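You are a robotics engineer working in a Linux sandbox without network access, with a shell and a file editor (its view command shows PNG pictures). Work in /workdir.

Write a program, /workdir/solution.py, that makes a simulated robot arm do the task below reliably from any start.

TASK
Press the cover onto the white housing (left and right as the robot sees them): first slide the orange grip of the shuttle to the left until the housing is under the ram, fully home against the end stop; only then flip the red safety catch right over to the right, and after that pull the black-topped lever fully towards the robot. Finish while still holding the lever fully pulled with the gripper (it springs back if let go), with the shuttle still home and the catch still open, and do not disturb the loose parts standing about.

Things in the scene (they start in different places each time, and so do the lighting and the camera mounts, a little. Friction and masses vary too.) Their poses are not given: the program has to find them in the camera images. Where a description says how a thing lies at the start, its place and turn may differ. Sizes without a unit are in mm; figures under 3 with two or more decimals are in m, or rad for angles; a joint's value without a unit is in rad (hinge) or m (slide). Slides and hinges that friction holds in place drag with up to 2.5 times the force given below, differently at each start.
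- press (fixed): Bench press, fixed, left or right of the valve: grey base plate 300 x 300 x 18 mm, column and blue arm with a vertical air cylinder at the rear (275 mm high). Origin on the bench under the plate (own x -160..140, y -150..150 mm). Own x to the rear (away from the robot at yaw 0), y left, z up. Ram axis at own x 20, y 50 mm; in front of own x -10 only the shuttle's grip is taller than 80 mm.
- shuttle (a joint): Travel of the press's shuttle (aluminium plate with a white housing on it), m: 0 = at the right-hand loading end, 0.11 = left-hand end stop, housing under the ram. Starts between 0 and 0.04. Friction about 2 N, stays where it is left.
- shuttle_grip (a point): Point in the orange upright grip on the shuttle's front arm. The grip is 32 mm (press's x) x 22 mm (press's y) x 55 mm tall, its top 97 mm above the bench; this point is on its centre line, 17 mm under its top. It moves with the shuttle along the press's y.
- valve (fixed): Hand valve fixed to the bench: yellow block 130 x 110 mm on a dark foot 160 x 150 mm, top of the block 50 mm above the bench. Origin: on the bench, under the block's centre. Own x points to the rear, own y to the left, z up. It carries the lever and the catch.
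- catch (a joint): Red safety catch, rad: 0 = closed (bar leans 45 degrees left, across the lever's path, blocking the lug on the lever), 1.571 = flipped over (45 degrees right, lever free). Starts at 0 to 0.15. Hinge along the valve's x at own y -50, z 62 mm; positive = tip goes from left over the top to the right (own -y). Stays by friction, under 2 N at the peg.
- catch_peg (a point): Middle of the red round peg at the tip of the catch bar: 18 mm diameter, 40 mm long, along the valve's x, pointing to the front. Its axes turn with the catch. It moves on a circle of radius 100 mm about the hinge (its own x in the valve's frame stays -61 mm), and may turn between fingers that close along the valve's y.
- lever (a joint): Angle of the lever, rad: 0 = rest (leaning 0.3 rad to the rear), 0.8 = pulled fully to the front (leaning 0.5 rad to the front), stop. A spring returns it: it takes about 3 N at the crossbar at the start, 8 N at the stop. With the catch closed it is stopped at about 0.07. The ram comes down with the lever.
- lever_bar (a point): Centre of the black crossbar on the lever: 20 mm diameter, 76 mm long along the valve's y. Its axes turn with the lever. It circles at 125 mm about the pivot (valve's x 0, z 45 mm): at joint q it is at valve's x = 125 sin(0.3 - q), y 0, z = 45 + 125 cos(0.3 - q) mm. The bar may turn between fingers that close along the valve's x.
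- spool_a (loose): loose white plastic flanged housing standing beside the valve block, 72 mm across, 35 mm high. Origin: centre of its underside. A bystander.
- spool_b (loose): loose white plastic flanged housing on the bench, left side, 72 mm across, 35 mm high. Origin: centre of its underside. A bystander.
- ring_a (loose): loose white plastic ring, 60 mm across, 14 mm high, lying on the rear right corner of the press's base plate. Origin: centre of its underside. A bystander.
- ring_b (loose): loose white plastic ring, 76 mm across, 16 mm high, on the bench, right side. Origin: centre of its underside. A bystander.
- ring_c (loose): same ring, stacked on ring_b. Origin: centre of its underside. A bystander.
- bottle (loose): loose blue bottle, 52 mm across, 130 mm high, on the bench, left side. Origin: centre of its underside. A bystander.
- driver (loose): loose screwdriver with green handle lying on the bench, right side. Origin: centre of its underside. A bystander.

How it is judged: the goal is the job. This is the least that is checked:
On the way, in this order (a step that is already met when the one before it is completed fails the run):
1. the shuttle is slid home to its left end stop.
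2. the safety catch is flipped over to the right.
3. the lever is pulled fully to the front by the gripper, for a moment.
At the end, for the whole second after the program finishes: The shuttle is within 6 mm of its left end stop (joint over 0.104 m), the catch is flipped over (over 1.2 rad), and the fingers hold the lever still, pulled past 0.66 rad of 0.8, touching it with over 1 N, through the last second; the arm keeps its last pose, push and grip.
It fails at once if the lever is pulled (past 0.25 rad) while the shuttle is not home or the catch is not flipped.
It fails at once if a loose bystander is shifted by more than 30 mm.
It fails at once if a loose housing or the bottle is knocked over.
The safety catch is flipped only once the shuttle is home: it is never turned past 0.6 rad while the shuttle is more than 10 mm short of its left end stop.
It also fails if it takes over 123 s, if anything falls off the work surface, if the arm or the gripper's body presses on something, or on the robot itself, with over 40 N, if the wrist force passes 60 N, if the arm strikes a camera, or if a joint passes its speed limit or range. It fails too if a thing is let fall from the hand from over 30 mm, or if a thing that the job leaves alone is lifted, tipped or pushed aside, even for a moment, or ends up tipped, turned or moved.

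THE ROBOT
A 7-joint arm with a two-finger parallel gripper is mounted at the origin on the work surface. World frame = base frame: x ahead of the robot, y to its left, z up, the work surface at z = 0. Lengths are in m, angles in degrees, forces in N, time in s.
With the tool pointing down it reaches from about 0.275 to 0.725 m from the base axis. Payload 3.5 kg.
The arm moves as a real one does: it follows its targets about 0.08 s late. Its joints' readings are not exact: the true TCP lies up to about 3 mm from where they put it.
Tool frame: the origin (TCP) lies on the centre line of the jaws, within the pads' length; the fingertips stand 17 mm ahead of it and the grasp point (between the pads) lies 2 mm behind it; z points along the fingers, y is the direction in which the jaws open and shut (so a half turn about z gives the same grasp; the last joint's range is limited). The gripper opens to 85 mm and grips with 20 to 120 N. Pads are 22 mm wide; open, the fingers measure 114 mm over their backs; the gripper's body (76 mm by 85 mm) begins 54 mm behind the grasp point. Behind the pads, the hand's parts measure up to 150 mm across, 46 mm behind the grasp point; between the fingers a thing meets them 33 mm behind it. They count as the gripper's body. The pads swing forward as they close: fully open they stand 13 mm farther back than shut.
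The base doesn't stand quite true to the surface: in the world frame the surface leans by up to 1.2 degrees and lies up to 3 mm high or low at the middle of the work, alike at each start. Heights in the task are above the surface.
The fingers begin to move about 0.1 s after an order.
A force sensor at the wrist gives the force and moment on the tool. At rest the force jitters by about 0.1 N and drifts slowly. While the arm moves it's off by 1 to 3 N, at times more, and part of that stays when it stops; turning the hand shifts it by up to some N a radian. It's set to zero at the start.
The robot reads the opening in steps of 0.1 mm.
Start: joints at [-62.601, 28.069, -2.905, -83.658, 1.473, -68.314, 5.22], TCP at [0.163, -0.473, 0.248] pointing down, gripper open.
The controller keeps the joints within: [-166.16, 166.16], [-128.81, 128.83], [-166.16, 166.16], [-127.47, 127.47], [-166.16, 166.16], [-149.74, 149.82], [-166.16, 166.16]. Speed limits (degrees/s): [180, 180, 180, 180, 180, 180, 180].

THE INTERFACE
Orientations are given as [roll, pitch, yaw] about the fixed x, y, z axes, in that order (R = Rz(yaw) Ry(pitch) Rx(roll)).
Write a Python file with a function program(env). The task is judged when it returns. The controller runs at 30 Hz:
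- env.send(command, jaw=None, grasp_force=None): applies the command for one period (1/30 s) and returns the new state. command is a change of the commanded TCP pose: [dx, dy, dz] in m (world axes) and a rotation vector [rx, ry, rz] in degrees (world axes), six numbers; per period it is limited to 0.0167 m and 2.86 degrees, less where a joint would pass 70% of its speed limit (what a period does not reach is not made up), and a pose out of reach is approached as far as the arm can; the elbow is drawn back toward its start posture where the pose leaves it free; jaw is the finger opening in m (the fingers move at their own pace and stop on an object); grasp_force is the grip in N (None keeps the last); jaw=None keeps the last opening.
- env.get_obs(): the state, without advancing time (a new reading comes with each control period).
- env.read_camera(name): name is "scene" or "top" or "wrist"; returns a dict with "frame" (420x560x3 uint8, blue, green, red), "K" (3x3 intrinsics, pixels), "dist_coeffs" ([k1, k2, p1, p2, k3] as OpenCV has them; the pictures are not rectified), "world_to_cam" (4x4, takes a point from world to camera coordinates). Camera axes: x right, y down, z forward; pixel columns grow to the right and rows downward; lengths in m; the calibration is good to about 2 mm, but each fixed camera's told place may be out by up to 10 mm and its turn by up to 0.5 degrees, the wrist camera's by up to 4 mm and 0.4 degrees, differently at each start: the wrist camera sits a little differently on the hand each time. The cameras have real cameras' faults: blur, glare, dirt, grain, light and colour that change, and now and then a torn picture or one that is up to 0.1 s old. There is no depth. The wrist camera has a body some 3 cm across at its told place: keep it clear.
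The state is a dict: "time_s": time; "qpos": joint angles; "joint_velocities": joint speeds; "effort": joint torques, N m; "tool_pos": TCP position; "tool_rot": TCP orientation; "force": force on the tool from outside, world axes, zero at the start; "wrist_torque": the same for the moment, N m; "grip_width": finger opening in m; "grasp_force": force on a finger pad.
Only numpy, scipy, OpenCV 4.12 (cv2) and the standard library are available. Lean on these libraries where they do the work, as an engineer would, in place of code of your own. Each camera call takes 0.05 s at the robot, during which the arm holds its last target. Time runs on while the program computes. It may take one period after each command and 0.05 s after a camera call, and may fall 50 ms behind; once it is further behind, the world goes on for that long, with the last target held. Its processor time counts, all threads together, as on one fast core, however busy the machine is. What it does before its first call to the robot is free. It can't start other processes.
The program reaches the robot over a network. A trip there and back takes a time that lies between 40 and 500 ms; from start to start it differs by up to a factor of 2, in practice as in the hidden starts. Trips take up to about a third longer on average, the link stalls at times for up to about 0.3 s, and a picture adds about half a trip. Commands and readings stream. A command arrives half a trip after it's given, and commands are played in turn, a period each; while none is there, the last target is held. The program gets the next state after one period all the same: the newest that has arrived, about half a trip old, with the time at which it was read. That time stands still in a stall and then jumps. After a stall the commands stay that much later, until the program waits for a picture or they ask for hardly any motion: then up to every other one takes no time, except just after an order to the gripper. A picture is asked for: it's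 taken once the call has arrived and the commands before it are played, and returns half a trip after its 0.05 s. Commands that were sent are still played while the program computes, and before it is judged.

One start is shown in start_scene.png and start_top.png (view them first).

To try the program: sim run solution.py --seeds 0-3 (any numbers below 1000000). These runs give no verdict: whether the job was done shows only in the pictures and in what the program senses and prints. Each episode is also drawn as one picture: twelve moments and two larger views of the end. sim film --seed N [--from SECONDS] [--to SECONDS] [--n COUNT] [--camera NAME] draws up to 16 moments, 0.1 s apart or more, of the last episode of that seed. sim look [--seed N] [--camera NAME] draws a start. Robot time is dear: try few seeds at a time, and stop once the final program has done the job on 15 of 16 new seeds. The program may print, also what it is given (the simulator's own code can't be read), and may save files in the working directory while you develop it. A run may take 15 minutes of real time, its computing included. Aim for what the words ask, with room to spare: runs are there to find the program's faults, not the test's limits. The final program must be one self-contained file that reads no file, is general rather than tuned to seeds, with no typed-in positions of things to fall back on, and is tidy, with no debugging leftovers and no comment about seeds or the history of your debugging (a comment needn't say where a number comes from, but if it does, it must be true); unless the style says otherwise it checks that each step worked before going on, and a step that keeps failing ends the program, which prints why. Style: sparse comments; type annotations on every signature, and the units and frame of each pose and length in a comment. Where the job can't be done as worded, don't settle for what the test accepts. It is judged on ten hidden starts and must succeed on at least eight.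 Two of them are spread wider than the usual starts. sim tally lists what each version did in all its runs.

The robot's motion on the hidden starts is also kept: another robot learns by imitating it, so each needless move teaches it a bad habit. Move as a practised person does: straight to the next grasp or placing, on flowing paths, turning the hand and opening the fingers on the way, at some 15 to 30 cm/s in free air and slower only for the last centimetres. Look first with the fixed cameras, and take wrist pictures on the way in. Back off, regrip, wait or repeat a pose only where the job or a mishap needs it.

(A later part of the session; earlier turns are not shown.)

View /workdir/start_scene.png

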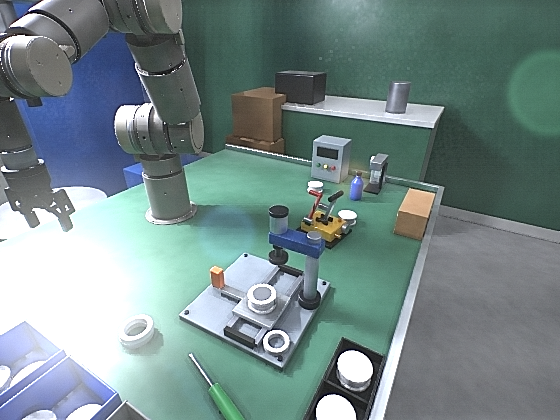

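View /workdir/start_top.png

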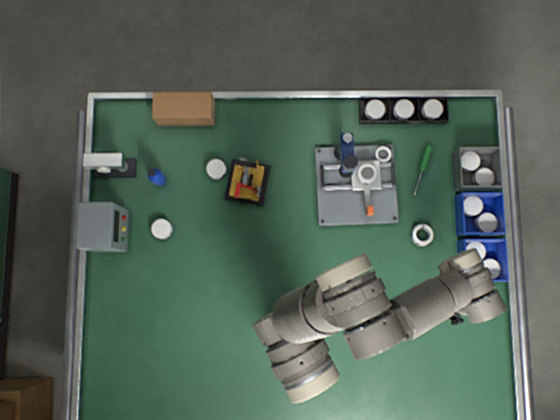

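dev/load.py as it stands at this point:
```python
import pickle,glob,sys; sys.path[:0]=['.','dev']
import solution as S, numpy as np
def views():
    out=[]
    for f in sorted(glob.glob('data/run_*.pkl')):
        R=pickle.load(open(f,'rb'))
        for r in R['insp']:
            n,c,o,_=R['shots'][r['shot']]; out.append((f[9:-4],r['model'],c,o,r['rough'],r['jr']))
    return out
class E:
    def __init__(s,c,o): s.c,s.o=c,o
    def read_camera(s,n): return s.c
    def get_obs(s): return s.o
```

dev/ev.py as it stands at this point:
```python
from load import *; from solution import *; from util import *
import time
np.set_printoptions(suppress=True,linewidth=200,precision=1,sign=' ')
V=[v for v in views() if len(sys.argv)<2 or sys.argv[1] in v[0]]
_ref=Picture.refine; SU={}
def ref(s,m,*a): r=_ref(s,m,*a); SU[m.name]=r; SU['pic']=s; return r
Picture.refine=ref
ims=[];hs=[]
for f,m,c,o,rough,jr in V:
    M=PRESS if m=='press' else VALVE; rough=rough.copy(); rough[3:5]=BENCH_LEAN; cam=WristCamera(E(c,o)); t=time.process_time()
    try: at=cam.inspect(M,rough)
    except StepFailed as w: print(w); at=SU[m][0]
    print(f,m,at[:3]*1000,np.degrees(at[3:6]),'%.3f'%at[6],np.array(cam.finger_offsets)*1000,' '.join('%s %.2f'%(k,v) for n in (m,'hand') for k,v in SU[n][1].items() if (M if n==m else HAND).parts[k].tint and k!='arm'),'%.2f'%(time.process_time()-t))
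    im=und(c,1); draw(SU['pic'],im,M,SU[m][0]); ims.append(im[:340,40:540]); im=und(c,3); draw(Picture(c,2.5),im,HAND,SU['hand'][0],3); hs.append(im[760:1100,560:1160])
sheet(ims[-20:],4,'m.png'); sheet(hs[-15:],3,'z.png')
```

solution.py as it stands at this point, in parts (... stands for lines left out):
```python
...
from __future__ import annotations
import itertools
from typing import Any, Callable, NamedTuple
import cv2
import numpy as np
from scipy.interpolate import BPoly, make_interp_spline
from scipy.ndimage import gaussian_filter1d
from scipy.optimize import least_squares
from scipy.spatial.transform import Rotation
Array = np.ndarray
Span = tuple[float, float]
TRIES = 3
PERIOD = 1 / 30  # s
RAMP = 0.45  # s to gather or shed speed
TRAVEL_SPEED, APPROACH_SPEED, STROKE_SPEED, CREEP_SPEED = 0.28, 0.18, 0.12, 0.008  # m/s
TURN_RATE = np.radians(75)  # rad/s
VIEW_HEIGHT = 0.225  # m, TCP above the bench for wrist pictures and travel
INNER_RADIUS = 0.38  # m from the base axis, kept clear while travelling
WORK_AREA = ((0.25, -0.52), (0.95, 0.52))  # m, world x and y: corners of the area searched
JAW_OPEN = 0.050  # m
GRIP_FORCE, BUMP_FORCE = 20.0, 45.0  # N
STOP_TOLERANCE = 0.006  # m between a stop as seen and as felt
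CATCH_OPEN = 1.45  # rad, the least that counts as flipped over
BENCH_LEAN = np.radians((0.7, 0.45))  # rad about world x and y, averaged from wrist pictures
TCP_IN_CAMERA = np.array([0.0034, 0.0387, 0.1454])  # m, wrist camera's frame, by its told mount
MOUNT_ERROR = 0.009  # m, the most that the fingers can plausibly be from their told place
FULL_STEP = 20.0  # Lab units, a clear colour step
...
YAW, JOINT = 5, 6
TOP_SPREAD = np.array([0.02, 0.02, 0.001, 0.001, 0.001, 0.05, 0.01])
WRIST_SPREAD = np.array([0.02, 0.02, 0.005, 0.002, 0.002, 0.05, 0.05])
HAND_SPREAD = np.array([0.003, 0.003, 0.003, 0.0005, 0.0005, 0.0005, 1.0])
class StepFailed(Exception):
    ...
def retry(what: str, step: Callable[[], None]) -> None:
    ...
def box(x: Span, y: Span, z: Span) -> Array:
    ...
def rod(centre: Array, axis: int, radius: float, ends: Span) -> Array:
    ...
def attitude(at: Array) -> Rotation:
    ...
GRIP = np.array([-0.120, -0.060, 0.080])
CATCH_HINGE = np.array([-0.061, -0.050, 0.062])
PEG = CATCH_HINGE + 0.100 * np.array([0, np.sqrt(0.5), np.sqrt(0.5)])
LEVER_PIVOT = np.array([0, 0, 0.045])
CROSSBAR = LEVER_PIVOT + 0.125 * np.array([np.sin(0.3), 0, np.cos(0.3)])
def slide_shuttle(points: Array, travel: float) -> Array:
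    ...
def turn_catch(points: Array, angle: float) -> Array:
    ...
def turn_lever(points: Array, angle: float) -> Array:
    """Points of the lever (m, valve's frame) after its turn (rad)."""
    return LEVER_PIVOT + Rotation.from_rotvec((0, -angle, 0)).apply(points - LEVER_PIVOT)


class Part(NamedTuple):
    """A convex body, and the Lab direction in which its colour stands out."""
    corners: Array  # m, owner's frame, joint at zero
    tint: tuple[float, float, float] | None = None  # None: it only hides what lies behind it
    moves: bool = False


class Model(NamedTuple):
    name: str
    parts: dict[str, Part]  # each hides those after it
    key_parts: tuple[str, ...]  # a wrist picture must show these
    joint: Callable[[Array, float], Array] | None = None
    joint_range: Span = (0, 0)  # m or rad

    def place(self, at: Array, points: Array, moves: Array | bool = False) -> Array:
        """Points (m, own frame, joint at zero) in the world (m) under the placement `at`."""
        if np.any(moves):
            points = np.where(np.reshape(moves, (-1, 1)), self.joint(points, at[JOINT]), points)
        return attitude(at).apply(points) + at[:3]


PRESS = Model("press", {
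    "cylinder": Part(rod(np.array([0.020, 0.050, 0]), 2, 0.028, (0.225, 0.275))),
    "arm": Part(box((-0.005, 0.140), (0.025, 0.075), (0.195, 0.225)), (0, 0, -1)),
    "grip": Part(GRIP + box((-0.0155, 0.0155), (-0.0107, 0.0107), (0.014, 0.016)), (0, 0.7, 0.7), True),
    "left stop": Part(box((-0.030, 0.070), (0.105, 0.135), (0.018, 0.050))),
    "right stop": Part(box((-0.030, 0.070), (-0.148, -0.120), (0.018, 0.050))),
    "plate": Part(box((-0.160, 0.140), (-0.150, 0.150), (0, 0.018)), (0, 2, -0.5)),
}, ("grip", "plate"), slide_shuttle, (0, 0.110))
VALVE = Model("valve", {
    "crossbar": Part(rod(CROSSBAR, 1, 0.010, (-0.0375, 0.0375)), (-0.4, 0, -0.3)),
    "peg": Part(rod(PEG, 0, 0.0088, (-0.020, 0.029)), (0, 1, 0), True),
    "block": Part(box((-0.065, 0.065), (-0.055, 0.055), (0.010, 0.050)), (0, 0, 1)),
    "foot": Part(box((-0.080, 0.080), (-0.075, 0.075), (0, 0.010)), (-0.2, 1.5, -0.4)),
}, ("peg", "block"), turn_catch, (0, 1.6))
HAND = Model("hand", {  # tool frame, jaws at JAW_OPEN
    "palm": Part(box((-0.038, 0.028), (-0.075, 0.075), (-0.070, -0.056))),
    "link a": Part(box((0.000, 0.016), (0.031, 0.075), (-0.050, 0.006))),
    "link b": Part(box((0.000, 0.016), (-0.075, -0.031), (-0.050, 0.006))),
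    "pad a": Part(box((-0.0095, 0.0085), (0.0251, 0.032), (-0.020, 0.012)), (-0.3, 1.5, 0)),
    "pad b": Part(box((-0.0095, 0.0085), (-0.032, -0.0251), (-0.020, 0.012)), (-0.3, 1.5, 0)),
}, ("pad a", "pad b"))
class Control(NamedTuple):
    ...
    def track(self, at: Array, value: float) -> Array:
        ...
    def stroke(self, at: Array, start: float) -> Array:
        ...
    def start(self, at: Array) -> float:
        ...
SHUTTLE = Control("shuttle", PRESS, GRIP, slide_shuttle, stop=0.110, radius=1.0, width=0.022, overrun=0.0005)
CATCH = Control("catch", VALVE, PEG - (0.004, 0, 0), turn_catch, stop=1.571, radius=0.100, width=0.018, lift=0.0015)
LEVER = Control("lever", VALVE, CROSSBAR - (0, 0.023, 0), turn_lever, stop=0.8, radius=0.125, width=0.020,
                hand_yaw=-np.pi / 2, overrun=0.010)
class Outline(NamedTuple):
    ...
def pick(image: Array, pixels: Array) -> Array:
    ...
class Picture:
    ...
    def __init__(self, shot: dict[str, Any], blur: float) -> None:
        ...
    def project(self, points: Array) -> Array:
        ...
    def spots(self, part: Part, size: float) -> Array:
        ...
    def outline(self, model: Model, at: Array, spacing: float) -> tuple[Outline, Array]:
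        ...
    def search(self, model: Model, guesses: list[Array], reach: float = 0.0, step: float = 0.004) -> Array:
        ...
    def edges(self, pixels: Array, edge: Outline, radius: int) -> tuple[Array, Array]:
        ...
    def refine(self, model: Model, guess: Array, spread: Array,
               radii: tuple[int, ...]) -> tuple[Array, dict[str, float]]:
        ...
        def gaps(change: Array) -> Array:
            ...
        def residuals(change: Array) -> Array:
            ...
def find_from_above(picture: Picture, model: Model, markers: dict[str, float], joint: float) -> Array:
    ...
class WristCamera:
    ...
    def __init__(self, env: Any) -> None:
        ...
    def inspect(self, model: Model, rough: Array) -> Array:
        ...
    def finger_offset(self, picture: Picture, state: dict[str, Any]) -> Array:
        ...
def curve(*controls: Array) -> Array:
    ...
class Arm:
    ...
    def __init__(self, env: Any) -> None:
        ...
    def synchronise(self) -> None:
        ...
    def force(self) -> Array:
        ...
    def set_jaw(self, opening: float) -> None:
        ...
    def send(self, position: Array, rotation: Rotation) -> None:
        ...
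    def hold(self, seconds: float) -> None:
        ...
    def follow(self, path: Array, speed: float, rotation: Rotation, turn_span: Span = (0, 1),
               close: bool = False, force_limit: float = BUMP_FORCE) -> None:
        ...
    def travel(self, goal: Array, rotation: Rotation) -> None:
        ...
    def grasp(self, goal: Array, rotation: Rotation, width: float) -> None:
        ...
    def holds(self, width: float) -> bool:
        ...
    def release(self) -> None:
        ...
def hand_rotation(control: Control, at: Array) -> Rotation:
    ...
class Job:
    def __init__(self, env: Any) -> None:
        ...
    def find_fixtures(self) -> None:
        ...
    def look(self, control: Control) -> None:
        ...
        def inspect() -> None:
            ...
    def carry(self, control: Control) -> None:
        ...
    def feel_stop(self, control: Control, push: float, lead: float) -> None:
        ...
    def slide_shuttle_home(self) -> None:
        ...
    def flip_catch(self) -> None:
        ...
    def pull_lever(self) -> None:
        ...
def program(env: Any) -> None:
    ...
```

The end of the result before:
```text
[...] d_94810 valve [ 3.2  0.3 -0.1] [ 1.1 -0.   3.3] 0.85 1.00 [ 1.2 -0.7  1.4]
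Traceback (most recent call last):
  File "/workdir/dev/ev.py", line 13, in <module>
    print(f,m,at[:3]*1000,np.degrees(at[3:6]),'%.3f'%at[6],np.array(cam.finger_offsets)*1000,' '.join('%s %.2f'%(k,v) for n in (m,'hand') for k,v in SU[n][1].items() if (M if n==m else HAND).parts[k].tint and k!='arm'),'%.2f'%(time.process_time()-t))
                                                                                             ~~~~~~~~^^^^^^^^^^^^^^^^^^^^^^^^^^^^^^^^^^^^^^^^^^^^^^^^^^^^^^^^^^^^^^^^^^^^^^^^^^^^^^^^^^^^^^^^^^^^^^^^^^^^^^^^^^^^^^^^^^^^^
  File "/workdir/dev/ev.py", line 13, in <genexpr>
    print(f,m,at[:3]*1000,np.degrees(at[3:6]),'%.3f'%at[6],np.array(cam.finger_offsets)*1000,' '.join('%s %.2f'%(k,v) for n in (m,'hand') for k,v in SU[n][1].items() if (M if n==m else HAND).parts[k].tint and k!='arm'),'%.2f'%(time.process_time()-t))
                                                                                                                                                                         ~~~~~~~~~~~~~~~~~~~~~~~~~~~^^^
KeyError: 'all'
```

```bash
cd /workdir; sed -i 's/(-0.020, 0.012)), (-0.3/(-0.018, 0.0142)), (-0.3/; s/(-0.050, 0.006)/(-0.050, 0.008)/' solution.py; sed -i "s/if (M if n==m/if k!='all' and (M if n==m/" dev/ev.py; python3 dev/ev.py | cut -c1-175 | awk '/press|does|not/ || NR>26'; python3 dev/stress.py | tail -9; sed -n '1,45p;125,175p;300,600p' solution.py; awk 'length>120' solution.py
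```

```text
a_28499 press [ 583.7 -242.6   -6.5] [  0.7   0.3  12.3] 0.027 [[-0.3 -1.9 -0.6]] grip 0.97 plate 1.00 pad a 1.00 pad b 1.00 0.25
b_40442 press [ 545.1  295.8    3.3] [ 0.7  0.3 -4. ] 0.001 [[-1.4  2.  -0.9]] grip 0.97 plate 1.00 pad a 1.00 pad b 0.96 0.14
b_87274 press [525.6 -79.4  -3.6] [  0.7   0.3  15.7] 0.039 [[-2.3  1.3  0.8]] grip 0.97 plate 0.93 pad a 0.96 pad b 0.95 0.13
b_97044 press [ 646.2 -198.    -5.8] [ 0.7  0.4  3.2] 0.005 [[-1.2  2.5  0.2]] grip 1.00 plate 1.00 pad a 0.88 pad b 0.91 0.13
c_26386 press [ 534.   181.9    0.2] [ 0.7  0.3  9.1] 0.015 [[ 2.2  0.8 -0.8]] grip 1.00 plate 1.00 pad a 1.00 pad b 0.95 0.13
c_59050 press [542.7 137.9  -0.2] [  0.7   0.3 -10. ] 0.038 [[-1.3 -0.2 -0.8]] grip 0.97 plate 1.00 pad a 0.96 pad b 0.91 0.13
c_80905 press [ 508.6 -171.4   -4.6] [ 0.7  0.3  4.7] 0.004 [[ 3.2  1.4 -2.5]] grip 0.94 plate 1.00 pad a 1.00 pad b 1.00 0.13
c_98082 press [ 561.7  145.8    0.4] [  0.7   0.3  11. ] 0.009 [[-0.5 -1.8 -0.3]] grip 0.97 plate 0.99 pad a 0.96 pad b 1.00 0.13
d_47136 press [ 623.5  278.9    1.8] [ 0.7  0.4 -7.9] 0.025 [[-2.3 -1.   1.3]] grip 1.00 plate 1.00 pad a 0.96 pad b 0.95 0.14
d_47136 press [ 623.3  278.6    1.9] [ 0.7  0.4 -8. ] 0.025 [[-2.2 -1.   1.5]] grip 0.97 plate 1.00 pad a 1.00 pad b 1.00 0.13
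d_47136 valve [ 597.2 -118.9   -3.5] [  0.7   0.3  12. ] 0.017 [[-2.  -1.   1.5]] crossbar 0.98 peg 0.90 block 0.91 foot 0.97 pad a 1.00 pad b 1.00 0.16
d_47136 valve [ 597.1 -119.    -3.7] [  0.7   0.3  12. ] 0.015 [[-2.1 -1.   1.6]] crossbar 0.93 peg 0.81 block 0.92 foot 0.97 pad a 1.00 pad b 1.00 0.15
d_47136 valve [ 596.5 -118.3   -4.6] [  0.6   0.2  11.8] 1.570 [[-1.8 -1.1  1.4]] crossbar 0.97 peg 0.92 block 0.93 foot 0.90 pad a 1.00 pad b 1.00 0.15
d_54870 press [ 522.2  172.9    0. ] [ 0.7  0.3  9.4] 0.008 [[-0.   1.2  3.8]] grip 1.00 plate 1.00 pad a 1.00 pad b 1.00 0.13
d_54870 press [522.2 172.9  -0.1] [ 0.7  0.3  9.4] 0.008 [[ 0.   1.2  3.9]] grip 1.00 plate 1.00 pad a 1.00 pad b 1.00 0.13
d_54870 valve [ 594.7 -196.    -5.2] [  0.8   0.3  13.7] 0.115 [[-0.   1.3  3.9]] crossbar 0.97 peg 0.96 block 0.92 foot 0.96 pad a 1.00 pad b 1.00 0.15
d_54870 valve [ 595.3 -195.9   -4.3] [  0.8   0.3  13.7] 0.115 [[-0.1  1.3  3.9]] crossbar 0.81 peg 0.96 block 0.91 foot 1.00 pad a 1.00 pad b 1.00 0.15
d_54870 valve [ 594.7 -196.1   -7. ] [  0.7   0.3  13.4] 1.590 [[ 0.2  1.2  3.5]] crossbar 0.83 peg 0.87 block 0.82 foot 0.80 pad a 1.00 pad b 1.00 0.15
d_54870 valve [ 594.9 -196.2   -6.4] [  0.6   0.2  13.7] 1.583 [[ 0.3  1.1  3.5]] crossbar 0.96 peg 0.91 block 0.74 foot 0.85 pad a 1.00 pad b 1.00 0.15
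d_73639 press [ 518.1  308.6    2.2] [  0.7   0.3  12.2] 0.031 [[ 2.1 -0.3  1.5]] grip 1.00 plate 0.99 pad a 1.00 pad b 1.00 0.13
d_73639 valve [592.1 -85.3  -3.2] [  0.9   0.4  12.9] 0.040 [[ 2.  -0.3  1.6]] crossbar 0.99 peg 0.88 block 0.91 foot 0.88 pad a 1.00 pad b 1.00 0.15
d_73639 valve [592.5 -86.2  -4.7] [  0.6   0.2  12.9] 1.587 [[ 2.  -0.3  1.5]] crossbar 0.97 peg 0.79 block 0.91 foot 0.78 pad a 1.00 pad b 1.00 0.16
d_73639 valve [592.4 -86.2  -5.6] [  0.6   0.3  12.9] 1.589 [[ 1.9 -0.4  1.5]] crossbar 0.97 peg 0.83 block 0.92 foot 0.76 pad a 0.81 pad b 1.00 0.16
d_94810 press [596.3 159.2  -1.1] [ 0.7  0.3  0. ] 0.021 [[ 0.9  0.   1.4]] grip 0.97 plate 1.00 pad a 1.00 pad b 1.00 0.13
d_94810 valve [ 505.5 -242.1   -5.3] [  0.8   0.5 -13.6] 0.071 [[ 0.8  0.   1.2]] crossbar 0.98 peg 0.85 block 0.93 foot 0.97 pad a 1.00 pad b 1.00 0.15
d_94810 valve [ 505.8 -240.5   -5.3] [  0.7   0.6 -13.6] 1.594 [[ 0.9  0.1  1.4]] crossbar 0.97 peg 0.94 block 0.92 foot 0.96 pad a 1.00 pad b 1.00 0.14
d_94810 valve [ 505.4 -240.7   -6.5] [  0.7   0.7 -13.5] 1.591 [[ 0.7 -0.   1.4]] crossbar 0.97 peg 0.92 block 0.90 foot 0.93 pad a 0.86 pad b 1.00 0.14
shift rejected 0 of 45 worst [ 0.1  0.1  0.1  0.3  0.6  0.6]
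noise rejected 0 of 45 worst [ 2.8  3.   3.3  4.1  4.3  7. ]
dark rejected 3 of 45 worst [ 2.1  2.2  2.2  2.3  2.6  2.7]
bright rejected 7 of 45 worst [ 3.6  3.7  4.   4.9  5.1  5.2]
blur rejected 0 of 45 worst [ 1.5  1.7  1.7  1.9  2.3  2.7]
cast rejected 0 of 45 worst [ 1.1  1.2  1.2  1.7  2.3  6.1]
veil rejected 0 of 45 worst [ 0.9  1.   1.6  1.7  1.9  2.4]
dirt rejected 0 of 45 worst [ 0.2  0.2  0.3  0.4  0.4  0.4]
tear rejected 16 of 45 worst [  7.9   8.2   8.3   8.7   9.8  10.6]
"""Slide the shuttle home, flip the safety catch, then pull the lever and hold it.

The top camera finds press and valve by their outlines. A wrist picture above each handle refines
that, relative to the fingers in the same picture. Each handle is gripped and carried along its
joint. The wrist force confirms the stops of shuttle and lever; a picture confirms the catch.
"""
from __future__ import annotations

import itertools
from typing import Any, Callable, NamedTuple

import cv2
import numpy as np
from scipy.interpolate import BPoly, make_interp_spline
from scipy.ndimage import gaussian_filter1d
from scipy.optimize import least_squares
from scipy.spatial.transform import Rotation

Array = np.ndarray
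Span = tuple[float, float]

TRIES = 3
PERIOD = 1 / 30  # s
RAMP = 0.45  # s to gather or shed speed
TRAVEL_SPEED, APPROACH_SPEED, STROKE_SPEED, CREEP_SPEED = 0.28, 0.18, 0.12, 0.008  # m/s
TURN_RATE = np.radians(75)  # rad/s
VIEW_HEIGHT = 0.225  # m, TCP above the bench for wrist pictures and travel
INNER_RADIUS = 0.38  # m from the base axis, kept clear while travelling
WORK_AREA = ((0.25, -0.52), (0.95, 0.52))  # m, world x and y: corners of the area searched
JAW_OPEN = 0.050  # m
GRIP_FORCE, BUMP_FORCE = 20.0, 45.0  # N
STOP_TOLERANCE = 0.006  # m between a stop as seen and as felt
CATCH_OPEN = 1.45  # rad, the least that counts as flipped over
BENCH_LEAN = np.radians((0.7, 0.45))  # rad about world x and y, averaged from wrist pictures
TCP_IN_CAMERA = np.array([0.0034, 0.0387, 0.1454])  # m, wrist camera's frame, by its told mount
MOUNT_ERROR = 0.009  # m, the most that the fingers can plausibly be from their told place
FULL_STEP = 20.0  # Lab units, a clear colour step

# A placement is [x, y, z (m, world), turns about world x, y and own z (rad), joint (m or rad)].
# A spread is how far each of these is expected to lie from its guess.
YAW, JOINT = 5, 6
TOP_SPREAD = np.array([0.02, 0.02, 0.001, 0.001, 0.001, 0.05, 0.01])
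WRIST_SPREAD = np.array([0.02, 0.02, 0.005, 0.002, 0.002, 0.05, 0.05])
HAND_SPREAD = np.array([0.003, 0.003, 0.003, 0.0005, 0.0005, 0.0005, 1.0])

    "cylinder": Part(rod(np.array([0.020, 0.050, 0]), 2, 0.028, (0.225, 0.275))),
    "arm": Part(box((-0.005, 0.140), (0.025, 0.075), (0.195, 0.225)), (0, 0, -1)),
    "grip": Part(GRIP + box((-0.0155, 0.0155), (-0.0107, 0.0107), (0.014, 0.016)), (0, 0.7, 0.7), True),
    "left stop": Part(box((-0.030, 0.070), (0.105, 0.135), (0.018, 0.050))),
    "right stop": Part(box((-0.030, 0.070), (-0.148, -0.120), (0.018, 0.050))),
    "plate": Part(box((-0.160, 0.140), (-0.150, 0.150), (0, 0.018)), (0, 2, -0.5)),
}, ("grip", "plate"), slide_shuttle, (0, 0.110))
VALVE = Model("valve", {
    "crossbar": Part(rod(CROSSBAR, 1, 0.010, (-0.0375, 0.0375)), (-0.4, 0, -0.3)),
    "peg": Part(rod(PEG, 0, 0.0088, (-0.020, 0.029)), (0, 1, 0), True),
    "block": Part(box((-0.065, 0.065), (-0.055, 0.055), (0.010, 0.050)), (0, 0, 1)),
    "foot": Part(box((-0.080, 0.080), (-0.075, 0.075), (0, 0.010)), (-0.2, 1.5, -0.4)),
}, ("peg", "block"), turn_catch, (0, 1.6))
HAND = Model("hand", {  # tool frame, jaws at JAW_OPEN
    "palm": Part(box((-0.038, 0.028), (-0.075, 0.075), (-0.070, -0.056))),
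    "link a": Part(box((0.000, 0.016), (0.031, 0.075), (-0.050, 0.008))),
    "link b": Part(box((0.000, 0.016), (-0.075, -0.031), (-0.050, 0.008))),
    "pad a": Part(box((-0.0095, 0.0085), (0.0251, 0.032), (-0.018, 0.0142)), (-0.3, 1.5, 0)),
    "pad b": Part(box((-0.0095, 0.0085), (-0.032, -0.0251), (-0.018, 0.0142)), (-0.3, 1.5, 0)),
}, ("pad a", "pad b"))


class Control(NamedTuple):
    """A handle that is carried along its joint."""
    name: str
    fixture: Model
    handle: Array  # where the TCP holds it: m, fixture's frame, joint at zero
    joint: Callable[[Array, float], Array]
    stop: float  # joint value, m or rad
    radius: float  # m of handle travel per unit of the joint
    width: float  # m between the pads
    hand_yaw: float = 0.0  # rad, fixture's frame
    overrun: float = 0.0  # m the stroke is aimed past the stop, as the arm yields to the load
    lift: float = 0.0  # m added early in the stroke, as the arm lags when it turns from falling to rising

    def track(self, at: Array, value: float) -> Array:
        """The handle (m, world) at a joint value (m or rad)."""
        return self.fixture.place(at, self.joint(self.handle, value))

    def stroke(self, at: Array, start: float) -> Array:
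        """The TCP's path (m, world) from a joint value (m or rad) to the stop."""
        values = np.linspace(start, self.stop + self.overrun / self.radius, 80)
        lifted = np.interp(np.linspace(0, 1, len(values)), (0, 0.06, 0.25, 0.55), (0, 1, 1, 0))
        return np.array([self.track(at, value) for value in values]) + np.outer(lifted, (0, 0, self.lift))

    def start(self, at: Array) -> float:
        """The joint value (m or rad) as seen; the lever is not tracked, its spring keeps it at zero."""
        return float(np.clip(at[JOINT], 0, self.stop)) if self.joint is self.fixture.joint else 0.0


# The peg is held towards its free end and the crossbar beside its stem, so the fingertips stay clear.
        change, at = np.zeros(len(guess)), guess
        for radius in radii:
            edge, _ = self.outline(model, at, 1.5 * self.blur)
            found, slope = self.edges(self.project(model.place(at, edge.points, edge.moves)), edge, radius)
            change = least_squares(residuals, change, method="lm", xtol=1e-3, ftol=1e-3).x
            at = guess + change * spread
        agrees = (np.abs(gaps(change)) < 2) & (slope > 2)
        support = {name: agrees[edge.names == name].sum() / max(np.sum(edge.names == name), 1) for name in model.parts}
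        return at, support | {"all": agrees.mean()}


def find_from_above(picture: Picture, model: Model, markers: dict[str, float], joint: float) -> Array:
    """Placement of a fixture, sought around blobs of its marker parts' colours and sizes (pixels)."""
    best_support, best = 0.0, None
    for marker, size in markers.items():
        centre = model.parts[marker].corners.mean(axis=0)  # m, fixture's frame
        spots = picture.spots(model.parts[marker], size)
        for spot in spots[np.all((spots[:, :2] > WORK_AREA[0]) & (spots[:, :2] < WORK_AREA[1]), axis=1)][:5]:
            guesses = [np.r_[(spot - Rotation.from_euler("z", yaw).apply(centre))[:2], 0, BENCH_LEAN, yaw, joint]
                       for yaw in np.radians(np.arange(-50, 51, 5))]
            at, support = picture.refine(model, picture.search(model, guesses, 0.030, 0.005), TOP_SPREAD, (3, 2))
            if support["all"] > 0.76:
                return at
            if support["all"] > best_support:
                best_support, best = support["all"], at
    if best_support < 0.6:
        raise StepFailed(f"the top camera does not show the {model.name}")
    return best


class WristCamera:
    """Places fixtures relative to the fingers, which cancels the error of the camera's mount."""

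    def __init__(self, env: Any) -> None:
        self.env = env
        self.finger_offsets: list[Array] = []  # m, tool frame: fingers as seen minus as told
        self.doubted = False

    def inspect(self, model: Model, rough: Array) -> Array:
        """Fine placement of a fixture from a new picture."""
        picture = Picture(self.env.read_camera("wrist"), 2.5)
        offset = self.finger_offset(picture, self.env.get_obs())
        at = picture.search(model, [rough + turn * np.eye(7)[YAW] for turn in np.radians((-3, 0, 3))], 0.040)
        at = picture.search(model, [np.r_[at[:JOINT], value] for value in np.linspace(*model.joint_range, 32)])
        at, support = picture.refine(model, at, WRIST_SPREAD, (7, 4, 3))
        for name in model.key_parts:
            if support[name] < 0.45:
                raise StepFailed(f"the wrist camera does not show the {model.name}'s {name}")
        return at - np.r_[offset, np.zeros(4)]

    def finger_offset(self, picture: Picture, state: dict[str, Any]) -> Array:
        """How far (m, world) the fingers appear from their told place; also masks the hand out."""
        tool = Rotation.from_euler("xyz", state["tool_rot"], degrees=True)
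        tcp = np.linalg.solve(picture.world_to_cam, np.r_[TCP_IN_CAMERA, 1])[:3]  # m, world, when pictured
        told = np.r_[tcp, tool.as_euler("XYZ"), 0]
        at, support = picture.refine(HAND, picture.search(HAND, [told], 0.007, 0.001), HAND_SPREAD, (7, 4, 3))
        picture.hidden = picture.outline(HAND, at, picture.blur)[1]
        offset = tool.inv().apply(at[:3] - tcp)
        plausible = (min(support[name] for name in HAND.key_parts) > 0.45 and np.linalg.norm(offset) < MOUNT_ERROR
                     and all(abs(offset[1] - earlier[1]) < 0.0015 for earlier in self.finger_offsets[-1:]))
        self.doubted = not plausible and not self.doubted
        if self.doubted:  # perhaps a torn picture; a second one like it is used without its fingers
            raise StepFailed("the fingers are not seen where they should be")
        if plausible:
            self.finger_offsets.append(offset)
        return tool.apply(np.median(self.finger_offsets or [np.zeros(3)], axis=0))


# ---------------------------------------------------------------- moving

def curve(*controls: Array) -> Array:
    """Points along the Bezier curve with these control points (m, world)."""
    return BPoly(np.array(controls)[:, None], (0, 1))(np.linspace(0, 1, 80))


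class Arm:
    """Streams smooth motions and keeps track of the commanded TCP pose (m, world)."""

    def __init__(self, env: Any) -> None:
        self.env = env
        self.jaw_order: dict[str, float] = {}
        self.set_jaw(JAW_OPEN)
        self.synchronise()

    def synchronise(self) -> None:
        """Take pose and force bias from the arm as it stands free and at rest."""
        self.state = self.env.get_obs()
        self.position = np.array(self.state["tool_pos"], float)
        self.rotation = Rotation.from_euler("xyz", self.state["tool_rot"], degrees=True)
        self.force_bias = np.array(self.state["force"], float)

    def force(self) -> Array:
        """Outside force on the tool (N, world)."""
        return self.state["force"] - self.force_bias

    def set_jaw(self, opening: float) -> None:
        """Order a finger opening (m) along with the next command."""
        self.jaw_order = {"jaw": opening, "grasp_force": GRIP_FORCE}

    def send(self, position: Array, rotation: Rotation) -> None:
        """Command a TCP pose (m, world) for one period."""
        change = np.r_[position - self.position, (rotation * self.rotation.inv()).as_rotvec(degrees=True)]
        self.state = self.env.send(change, **self.jaw_order)
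        self.position, self.rotation, self.jaw_order = position, rotation, {}

    def hold(self, seconds: float) -> None:
        for _ in range(round(seconds / PERIOD)):
            self.send(self.position, self.rotation)

    def follow(self, path: Array, speed: float, rotation: Rotation, turn_span: Span = (0, 1),
               close: bool = False, force_limit: float = BUMP_FORCE) -> None:
        """Run along a path (m, world) at a speed (m/s), turning over a share of its length."""
        lengths = np.linalg.norm(np.diff(path, axis=0), axis=1) + 1e-9
        turned = np.interp(np.r_[0, np.cumsum(lengths)] / lengths.sum(), turn_span, (0, 1))
        first = self.rotation
        turn = (rotation * first.inv()).as_rotvec()
        seconds = np.maximum(lengths / speed, np.diff(turned) * np.linalg.norm(turn) / TURN_RATE)
        timeline = make_interp_spline(np.r_[0, np.cumsum(seconds)] / seconds.sum(), np.c_[path, turned], k=1)
        pace = np.convolve(np.ones(int(seconds.sum() / PERIOD) + 1), np.hanning(round(RAMP / PERIOD) + 2)[1:-1])
        samples = timeline(np.cumsum(pace) / pace.sum())
        shares = gaussian_filter1d(samples[:, 3], 2, mode="nearest")
        for index, (sample, share) in enumerate(zip(samples, np.r_[shares[:-1], 1])):
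            if close and len(samples) - index == round(0.2 / PERIOD):
                self.set_jaw(0.0)
            self.send(sample[:3], Rotation.from_rotvec(share * turn) * first)
            if np.linalg.norm(self.force()) > force_limit:
                raise StepFailed(f"the hand met {np.linalg.norm(self.force()):.0f} N on its way")

    def travel(self, goal: Array, rotation: Rotation) -> None:
        """Draw the fingers back along their axis and swing over to goal (m, world) in one motion."""
        back = self.rotation.apply((0, 0, -1))
        rise = max(goal[2] - self.position[2], 0) * back / back[2]
        path = curve(self.position, self.position + rise / 2, self.position + rise, goal)
        radii = np.linalg.norm(path[:, :2], axis=1)
        shortfall = max(min(INNER_RADIUS, radii[0], radii[-1]) - radii.min(), 0)
        bulge = shortfall * np.sin(np.pi * np.linspace(0, 1, len(path)) ** 3)
        path[:, :2] *= (1 + bulge / radii)[:, None]
        # No force limit: the delayed readings may still show the contact that was just left.
        self.follow(path, TRAVEL_SPEED, rotation, (0.15 if rise.any() else 0, 1), force_limit=np.inf)

    def grasp(self, goal: Array, rotation: Rotation, width: float) -> None:
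        """Come down on goal (m, world) along the fingers and close on a thing this wide (m)."""
        above = goal + rotation.apply((0, 0, -0.6 * (self.position[2] - goal[2])))
        self.follow(curve(self.position, above, above, goal), APPROACH_SPEED, rotation, (0, 0.6), close=True)
        for _ in range(round(2.5 / PERIOD)):
            if self.holds(width):
                return
            self.hold(PERIOD)
        raise StepFailed(f"the fingers closed to {1000 * self.state['grip_width']:.1f} mm, not {1000 * width:.0f} mm")

    def holds(self, width: float) -> bool:
        """Whether the fingers press on a thing of this width (m)."""
        return abs(self.state["grip_width"] - width) < 0.004 and self.state["grasp_force"] > GRIP_FORCE / 4

    def release(self) -> None:
        self.set_jaw(JAW_OPEN)
        self.hold(0.17)


# ---------------------------------------------------------------- the job

def hand_rotation(control: Control, at: Array) -> Rotation:
    """Hand orientation (world) for a handle, leaning back towards the robot as far as reach allows.

    The lean keeps the wrist camera away from the ram, and the elbow bent at a far handle.
    """
    radii = [np.linalg.norm(control.track(at, value)[:2]) for value in np.linspace(0, control.stop, 5)]  # m
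    lean = np.interp(min(radii), (0.35, 0.42), (0, 10)) + np.interp(max(radii), (0.67, 0.77), (0, 10))  # degrees
    return attitude(at) * Rotation.from_euler("xzy", (np.pi, control.hand_yaw, -np.radians(lean)))


class Job:
    def __init__(self, env: Any) -> None:
        self.env = env
        self.arm, self.camera = Arm(env), WristCamera(env)
        self.placements: dict[str, Array] = {}
        self.in_view: Control | None = None  # the handle that the hand has just looked at

    def find_fixtures(self) -> None:
        picture = Picture(self.env.read_camera("top"), 1.5)
        self.placements = {PRESS.name: find_from_above(picture, PRESS, {"grip": 2.5, "arm": 5}, joint=0.02),
                           VALVE.name: find_from_above(picture, VALVE, {"block": 10, "peg": 2.5}, joint=0.07)}

    def look(self, control: Control) -> None:
        """Refine a fixture's placement from the line of approach to its handle, higher up if that fails."""
        rough = self.placements[control.fixture.name]
        rotation = hand_rotation(control, rough)
        handle, back = control.track(rough, control.start(rough)), rotation.apply((0, 0, -1))  # m, world
        heights = itertools.count(rough[2] + VIEW_HEIGHT, 0.02)  # m, world

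        def inspect() -> None:
            self.arm.travel(handle + back * (next(heights) - handle[2]) / back[2], rotation)
            self.arm.hold(0.1)
            fine = self.camera.inspect(control.fixture, rough)
            self.arm.synchronise()
            # Both fixtures share the top camera's error, so one's correction serves the other.
            shift = np.r_[(fine - rough)[:2], np.zeros(5)]
            self.placements = {name: at + shift for name, at in self.placements.items()}
            self.placements[control.fixture.name], self.in_view = fine, control

        if self.in_view is not control:
            self.in_view = None
            retry(f"looking at the {control.name}", inspect)

    def carry(self, control: Control) -> None:
        """Look at a handle, grip it and carry it along its joint to the stop."""
        self.look(control)
        self.in_view = None
        at = self.placements[control.fixture.name]
        # Gripping 1 mm on along the joint lets the handle centre itself away from its first stop.
        start = min(control.start(at) + 0.001 / control.radius, control.stop)
        self.arm.grasp(control.track(at, start), hand_rotation(control, at), control.width)
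        self.arm.follow(control.stroke(at, start), STROKE_SPEED, self.arm.rotation)
        if control.joint is control.fixture.joint:
            at[JOINT] = control.stop
        if not self.arm.holds(control.width):
            raise StepFailed("it slipped out of the fingers")

    def feel_stop(self, control: Control, push: float, lead: float) -> None:
        """Creep on until the stop resists with `push` (N).

        Readings come late, so the command stays within `lead` (m) of them, which caps the force.
        """
        arm, at = self.arm, self.placements[control.fixture.name]
        end = control.track(at, control.stop)  # m, world
        onward = (end - control.track(at, control.stop - 0.001 / control.radius)) / 0.001
        aim = control.overrun  # m past the stop as seen
        for waited in np.arange(0, 5, PERIOD):
            reached = (arm.state["tool_pos"] - end) @ onward  # m past the stop as seen
            if reached > -STOP_TOLERANCE and -arm.force() @ onward > push and arm.holds(control.width):
                return
            if reached < STOP_TOLERANCE and aim - reached < lead * max(waited, 1.0):
                aim += CREEP_SPEED * PERIOD
            arm.send(control.track(at, control.stop + aim / control.radius), arm.rotation)
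        raise StepFailed("its stop was not felt where it should be")

    def slide_shuttle_home(self) -> None:
        try:
            self.carry(SHUTTLE)
            self.feel_stop(SHUTTLE, push=9.0, lead=0.0022)
        finally:
            self.arm.release()

    def flip_catch(self) -> None:
        try:
            self.carry(CATCH)
        finally:
            self.arm.release()
        self.look(LEVER)
        angle = self.placements[VALVE.name][JOINT]
        if angle < CATCH_OPEN:
            raise StepFailed(f"it stands at only {angle:.2f} rad")

    def pull_lever(self) -> None:
        try:
            self.carry(LEVER)
            self.feel_stop(LEVER, push=16.0, lead=0.012)
        except StepFailed:
            self.arm.release()
            raise


def program(env: Any) -> None:
    cv2.cvtColor(np.zeros((1, 1, 3), np.uint8), cv2.COLOR_BGR2Lab)  # builds its tables before the clock starts
    job = Job(env)
    try:
        retry("finding press and valve", job.find_fixtures)
        retry("sliding the shuttle home", job.slide_shuttle_home)
        retry("flipping the catch", job.flip_catch)
        retry("pulling the lever", job.pull_lever)
        print("done: shuttle home, catch open, lever held at its stop")
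    except StepFailed as why:
        print(f"stopped: {why}")
```

```bash
cd /workdir; python3 - <<'E'
s=open('solution.py').read()
def rep(a,b):
    global s
    assert s.count(a)==1,a
    s=s.replace(a,b)
rep('PRESS = Model("press", {','PRESS = Model("press", {  # m, press\'s frame')
rep('VALVE = Model("valve", {','VALVE = Model("valve", {  # m, valve\'s frame')
rep('{  # tool frame, jaws at JAW_OPEN','{  # m, tool frame, jaws at JAW_OPEN')
rep('''    """Placement of a fixture, sought around blobs of its marker parts' colours and sizes (pixels)."""''',
'''    """Placement of a fixture, sought around blobs of its marker parts' colours and sizes (pixels).

    `joint` (m or rad) is a first guess at the joint value.
    """''')
rep("which cancels the error of the camera's mount","which cancels most of the error of the camera's mount")
rep("        offset = tool.inv().apply(at[:3] - tcp)\n","        offset = tool.inv().apply(at[:3] - tcp)  # m, tool frame\n")
rep("* back / back[2]\n        path","* back / back[2]  # m, world\n        path")
rep("radii = np.linalg.norm(path[:, :2], axis=1)\n","radii = np.linalg.norm(path[:, :2], axis=1)  # m from the base axis\n")
rep("-0.6 * (self.position[2] - goal[2])))\n","-0.6 * (self.position[2] - goal[2])))  # m, world\n")
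rep("""        onward = (end - control.track(at, control.stop - 0.001 / control.radius)) / 0.001
""","""        onward = (end - control.track(at, control.stop - 0.001 / control.radius)) / 0.001  # unit, world
""")
rep("""Readings come late, so the command stays within `lead` (m) of them, which caps the force.
""","""Readings come late, so the command stays within `lead` (m) of them, which caps the force.
        The lead grows after a second, in case the arm yields more than expected.
""")
rep("class Job:\n","class Job:\n    \"\"\"The steps of the task; each raises StepFailed if it did not work, and may then be run again.\"\"\"\n\n")
rep("self.placements: dict[str, Array] = {}","self.placements: dict[str, Array] = {}  # by fixture name")
open('solution.py','w').write(s)
E
cat > dev/clear.py <<'E'
from load import *; from solution import *
for f in sorted(glob.glob('data/run_[cd]*.pkl')):
    R=pickle.load(open(f,'rb')); P=[r['at'] for r in R['insp'] if r['model']=='press' and 'at' in r][0]; Ri=attitude(P).inv(); dc=[];dh=[]
    H=np.vstack([box((-.038,.038),(-.043,.043),(-.15,-.056)),box((-.02,.02),(-.075,.075),(-.07,-.04)),box((-.011,.011),(-.04,.04),(-.02,.017))])
    def dist(p): return np.linalg.norm(np.maximum(np.maximum(np.array([-.01,.02,0])-p,p-[.14,.08,.275]),0),axis=-1).min()
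    for *_,o in R['log']:
        T=Rotation.from_euler('xyz',o['tool_rot'],degrees=True); g=lambda x:Ri.apply(T.apply(x)+o['tool_pos']-P[:3])
        dc.append(dist(g([.083,-.003,-.1256]))-.015); dh.append(dist(g(H)))
    V=np.array([np.linalg.norm(l[0][:3])*30 for l in R['log']]); W=np.array([np.linalg.norm(l[0][3:]) for l in R['log']])
    print(f,'camera clearance %.0f mm, hand %.0f mm; vmax %.2f, max turn/period %.2f'%(min(dc)*1000,min(dh)*1000,V.max(),W.max()))
E
python3 dev/clear.py
{ cat solution.py; cat <<'E'

_stroke=Control.stroke; _seen=set()
def stroke(self,at,start):
    p=_stroke(self,at,start)
    if self.name=='catch' and 'catch' not in _seen: _seen.add('catch'); return p[:55]
    return p
Control.stroke=stroke
_feel=Job.feel_stop; _grasp=Arm.grasp
def grasp(arm,goal,rot,w):
    if w==0.022 and w not in _seen: _seen.add(w); goal=goal+[0,0,0.045]
    _grasp(arm,goal,rot,w)
Arm.grasp=grasp
def feel(self,c,push,lead):
    _feel(self,c,push,lead)
    if c.name=='lever' and 'lever' not in _seen: _seen.add('lever'); raise StepFailed('injected')
Job.feel_stop=feel
E
} > dev/inject.py; sim run dev/inject.py --seeds 203
```

```text
data/run_c_26386.pkl camera clearance 34 mm, hand 82 mm; vmax 0.28, max turn/period 2.45
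data/run_c_59050.pkl camera clearance 35 mm, hand 67 mm; vmax 0.28, max turn/period 2.44
data/run_c_80905.pkl camera clearance 29 mm, hand 79 mm; vmax 0.28, max turn/period 2.44
data/run_c_98082.pkl camera clearance 34 mm, hand 81 mm; vmax 0.28, max turn/period 2.45
data/run_d_47136.pkl camera clearance 35 mm, hand 83 mm; vmax 0.28, max turn/period 2.45
data/run_d_54870.pkl camera clearance 35 mm, hand 82 mm; vmax 0.28, max turn/period 2.44
data/run_d_73639.pkl camera clearance 34 mm, hand 82 mm; vmax 0.28, max turn/period 2.45
data/run_d_94810.pkl camera clearance 35 mm, hand 82 mm; vmax 0.28, max turn/period 2.45
seed 203: ran (36.04 s, 0.53 s of it while the program computed)
  peaks (forces smoothed over 0.04 s; joint_speed as a share of its limit): {'wrist_N': 28.17, 'joint_speed': 0.46}
  printed:
    sliding the shuttle home, try 1: the fingers closed to 0.0 mm, not 22 mm
    flipping the catch, try 1: it stands at only 1.10 rad
    pulling the lever, try 1: injected
    done: shuttle home, catch open, lever held at its stop
seed 203 drawn, picture: /workdir/pics/film_18_203.png
1 run
```

```bash
cd /workdir; python3 - <<'E'
s=open('solution.py').read()
a='''                return
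            self.hold(PERIOD)
'''
assert s.count(a)==1
s=s.replace(a,'''                return
            if self.state["grip_width"] < width / 2:
                break
            self.hold(PERIOD)
''')
open('solution.py','w').write(s)
E
sim run solution.py --seeds 1000-1003; sim run solution.py --seeds 1004-1007
```

```text
seed 1000: ran (18.82 s, 1.14 s of it while the program computed)
  peaks (forces smoothed over 0.04 s; joint_speed as a share of its limit): {'wrist_N': 24.44, 'joint_speed': 0.45}
  printed:
    done: shuttle home, catch open, lever held at its stop
seed 1001: ran (18.36 s, 0.62 s of it while the program computed)
  peaks (forces smoothed over 0.04 s; joint_speed as a share of its limit): {'wrist_N': 19.55, 'joint_speed': 0.42}
  printed:
    done: shuttle home, catch open, lever held at its stop
seed 1002: ran (18.08 s, 0.73 s of it while the program computed)
  peaks (forces smoothed over 0.04 s; joint_speed as a share of its limit): {'wrist_N': 20.18, 'joint_speed': 0.4}
  printed:
    done: shuttle home, catch open, lever held at its stop
seed 1003: ran (19.38 s, 1.55 s of it while the program computed)
  peaks (forces smoothed over 0.04 s; joint_speed as a share of its limit): {'wrist_N': 25.36, 'joint_speed': 0.4}
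  printed:
    done: shuttle home, catch open, lever held at its stop
seed 1000 drawn, picture: /workdir/pics/film_22_1000.png
seed 1001 drawn, picture: /workdir/pics/film_22_1001.png
seed 1002 drawn, picture: /workdir/pics/film_22_1002.png
seed 1003 drawn, picture: /workdir/pics/film_22_1003.png
4 run
seed 1004: ran (18.51 s, 1.02 s of it while the program computed)
  peaks (forces smoothed over 0.04 s; joint_speed as a share of its limit): {'wrist_N': 31.57, 'joint_speed': 0.43}
  printed:
    done: shuttle home, catch open, lever held at its stop
seed 1005: ran (19.92 s, 1.12 s of it while the program computed)
  peaks (forces smoothed over 0.04 s; joint_speed as a share of its limit): {'wrist_N': 26.84, 'joint_speed': 0.47}
  printed:
    done: shuttle home, catch open, lever held at its stop
seed 1006: ran (21.17 s, 0.43 s of it while the program computed)
  peaks (forces smoothed over 0.04 s; joint_speed as a share of its limit): {'wrist_N': 25.43, 'joint_speed': 0.47}
  printed:
    done: shuttle home, catch open, lever held at its stop
seed 1007: ran (19.98 s, 0.95 s of it while the program computed)
  peaks (forces smoothed over 0.04 s; joint_speed as a share of its limit): {'wrist_N': 24.0, 'joint_speed': 0.45}
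  printed:
    done: shuttle home, catch open, lever held at its stop
seed 1004 drawn, picture: /workdir/pics/film_26_1004.png
seed 1005 drawn, picture: /workdir/pics/film_26_1005.png
seed 1006 drawn, picture: /workdir/pics/film_26_1006.png
seed 1007 drawn, picture: /workdir/pics/film_26_1007.png
4 run
```

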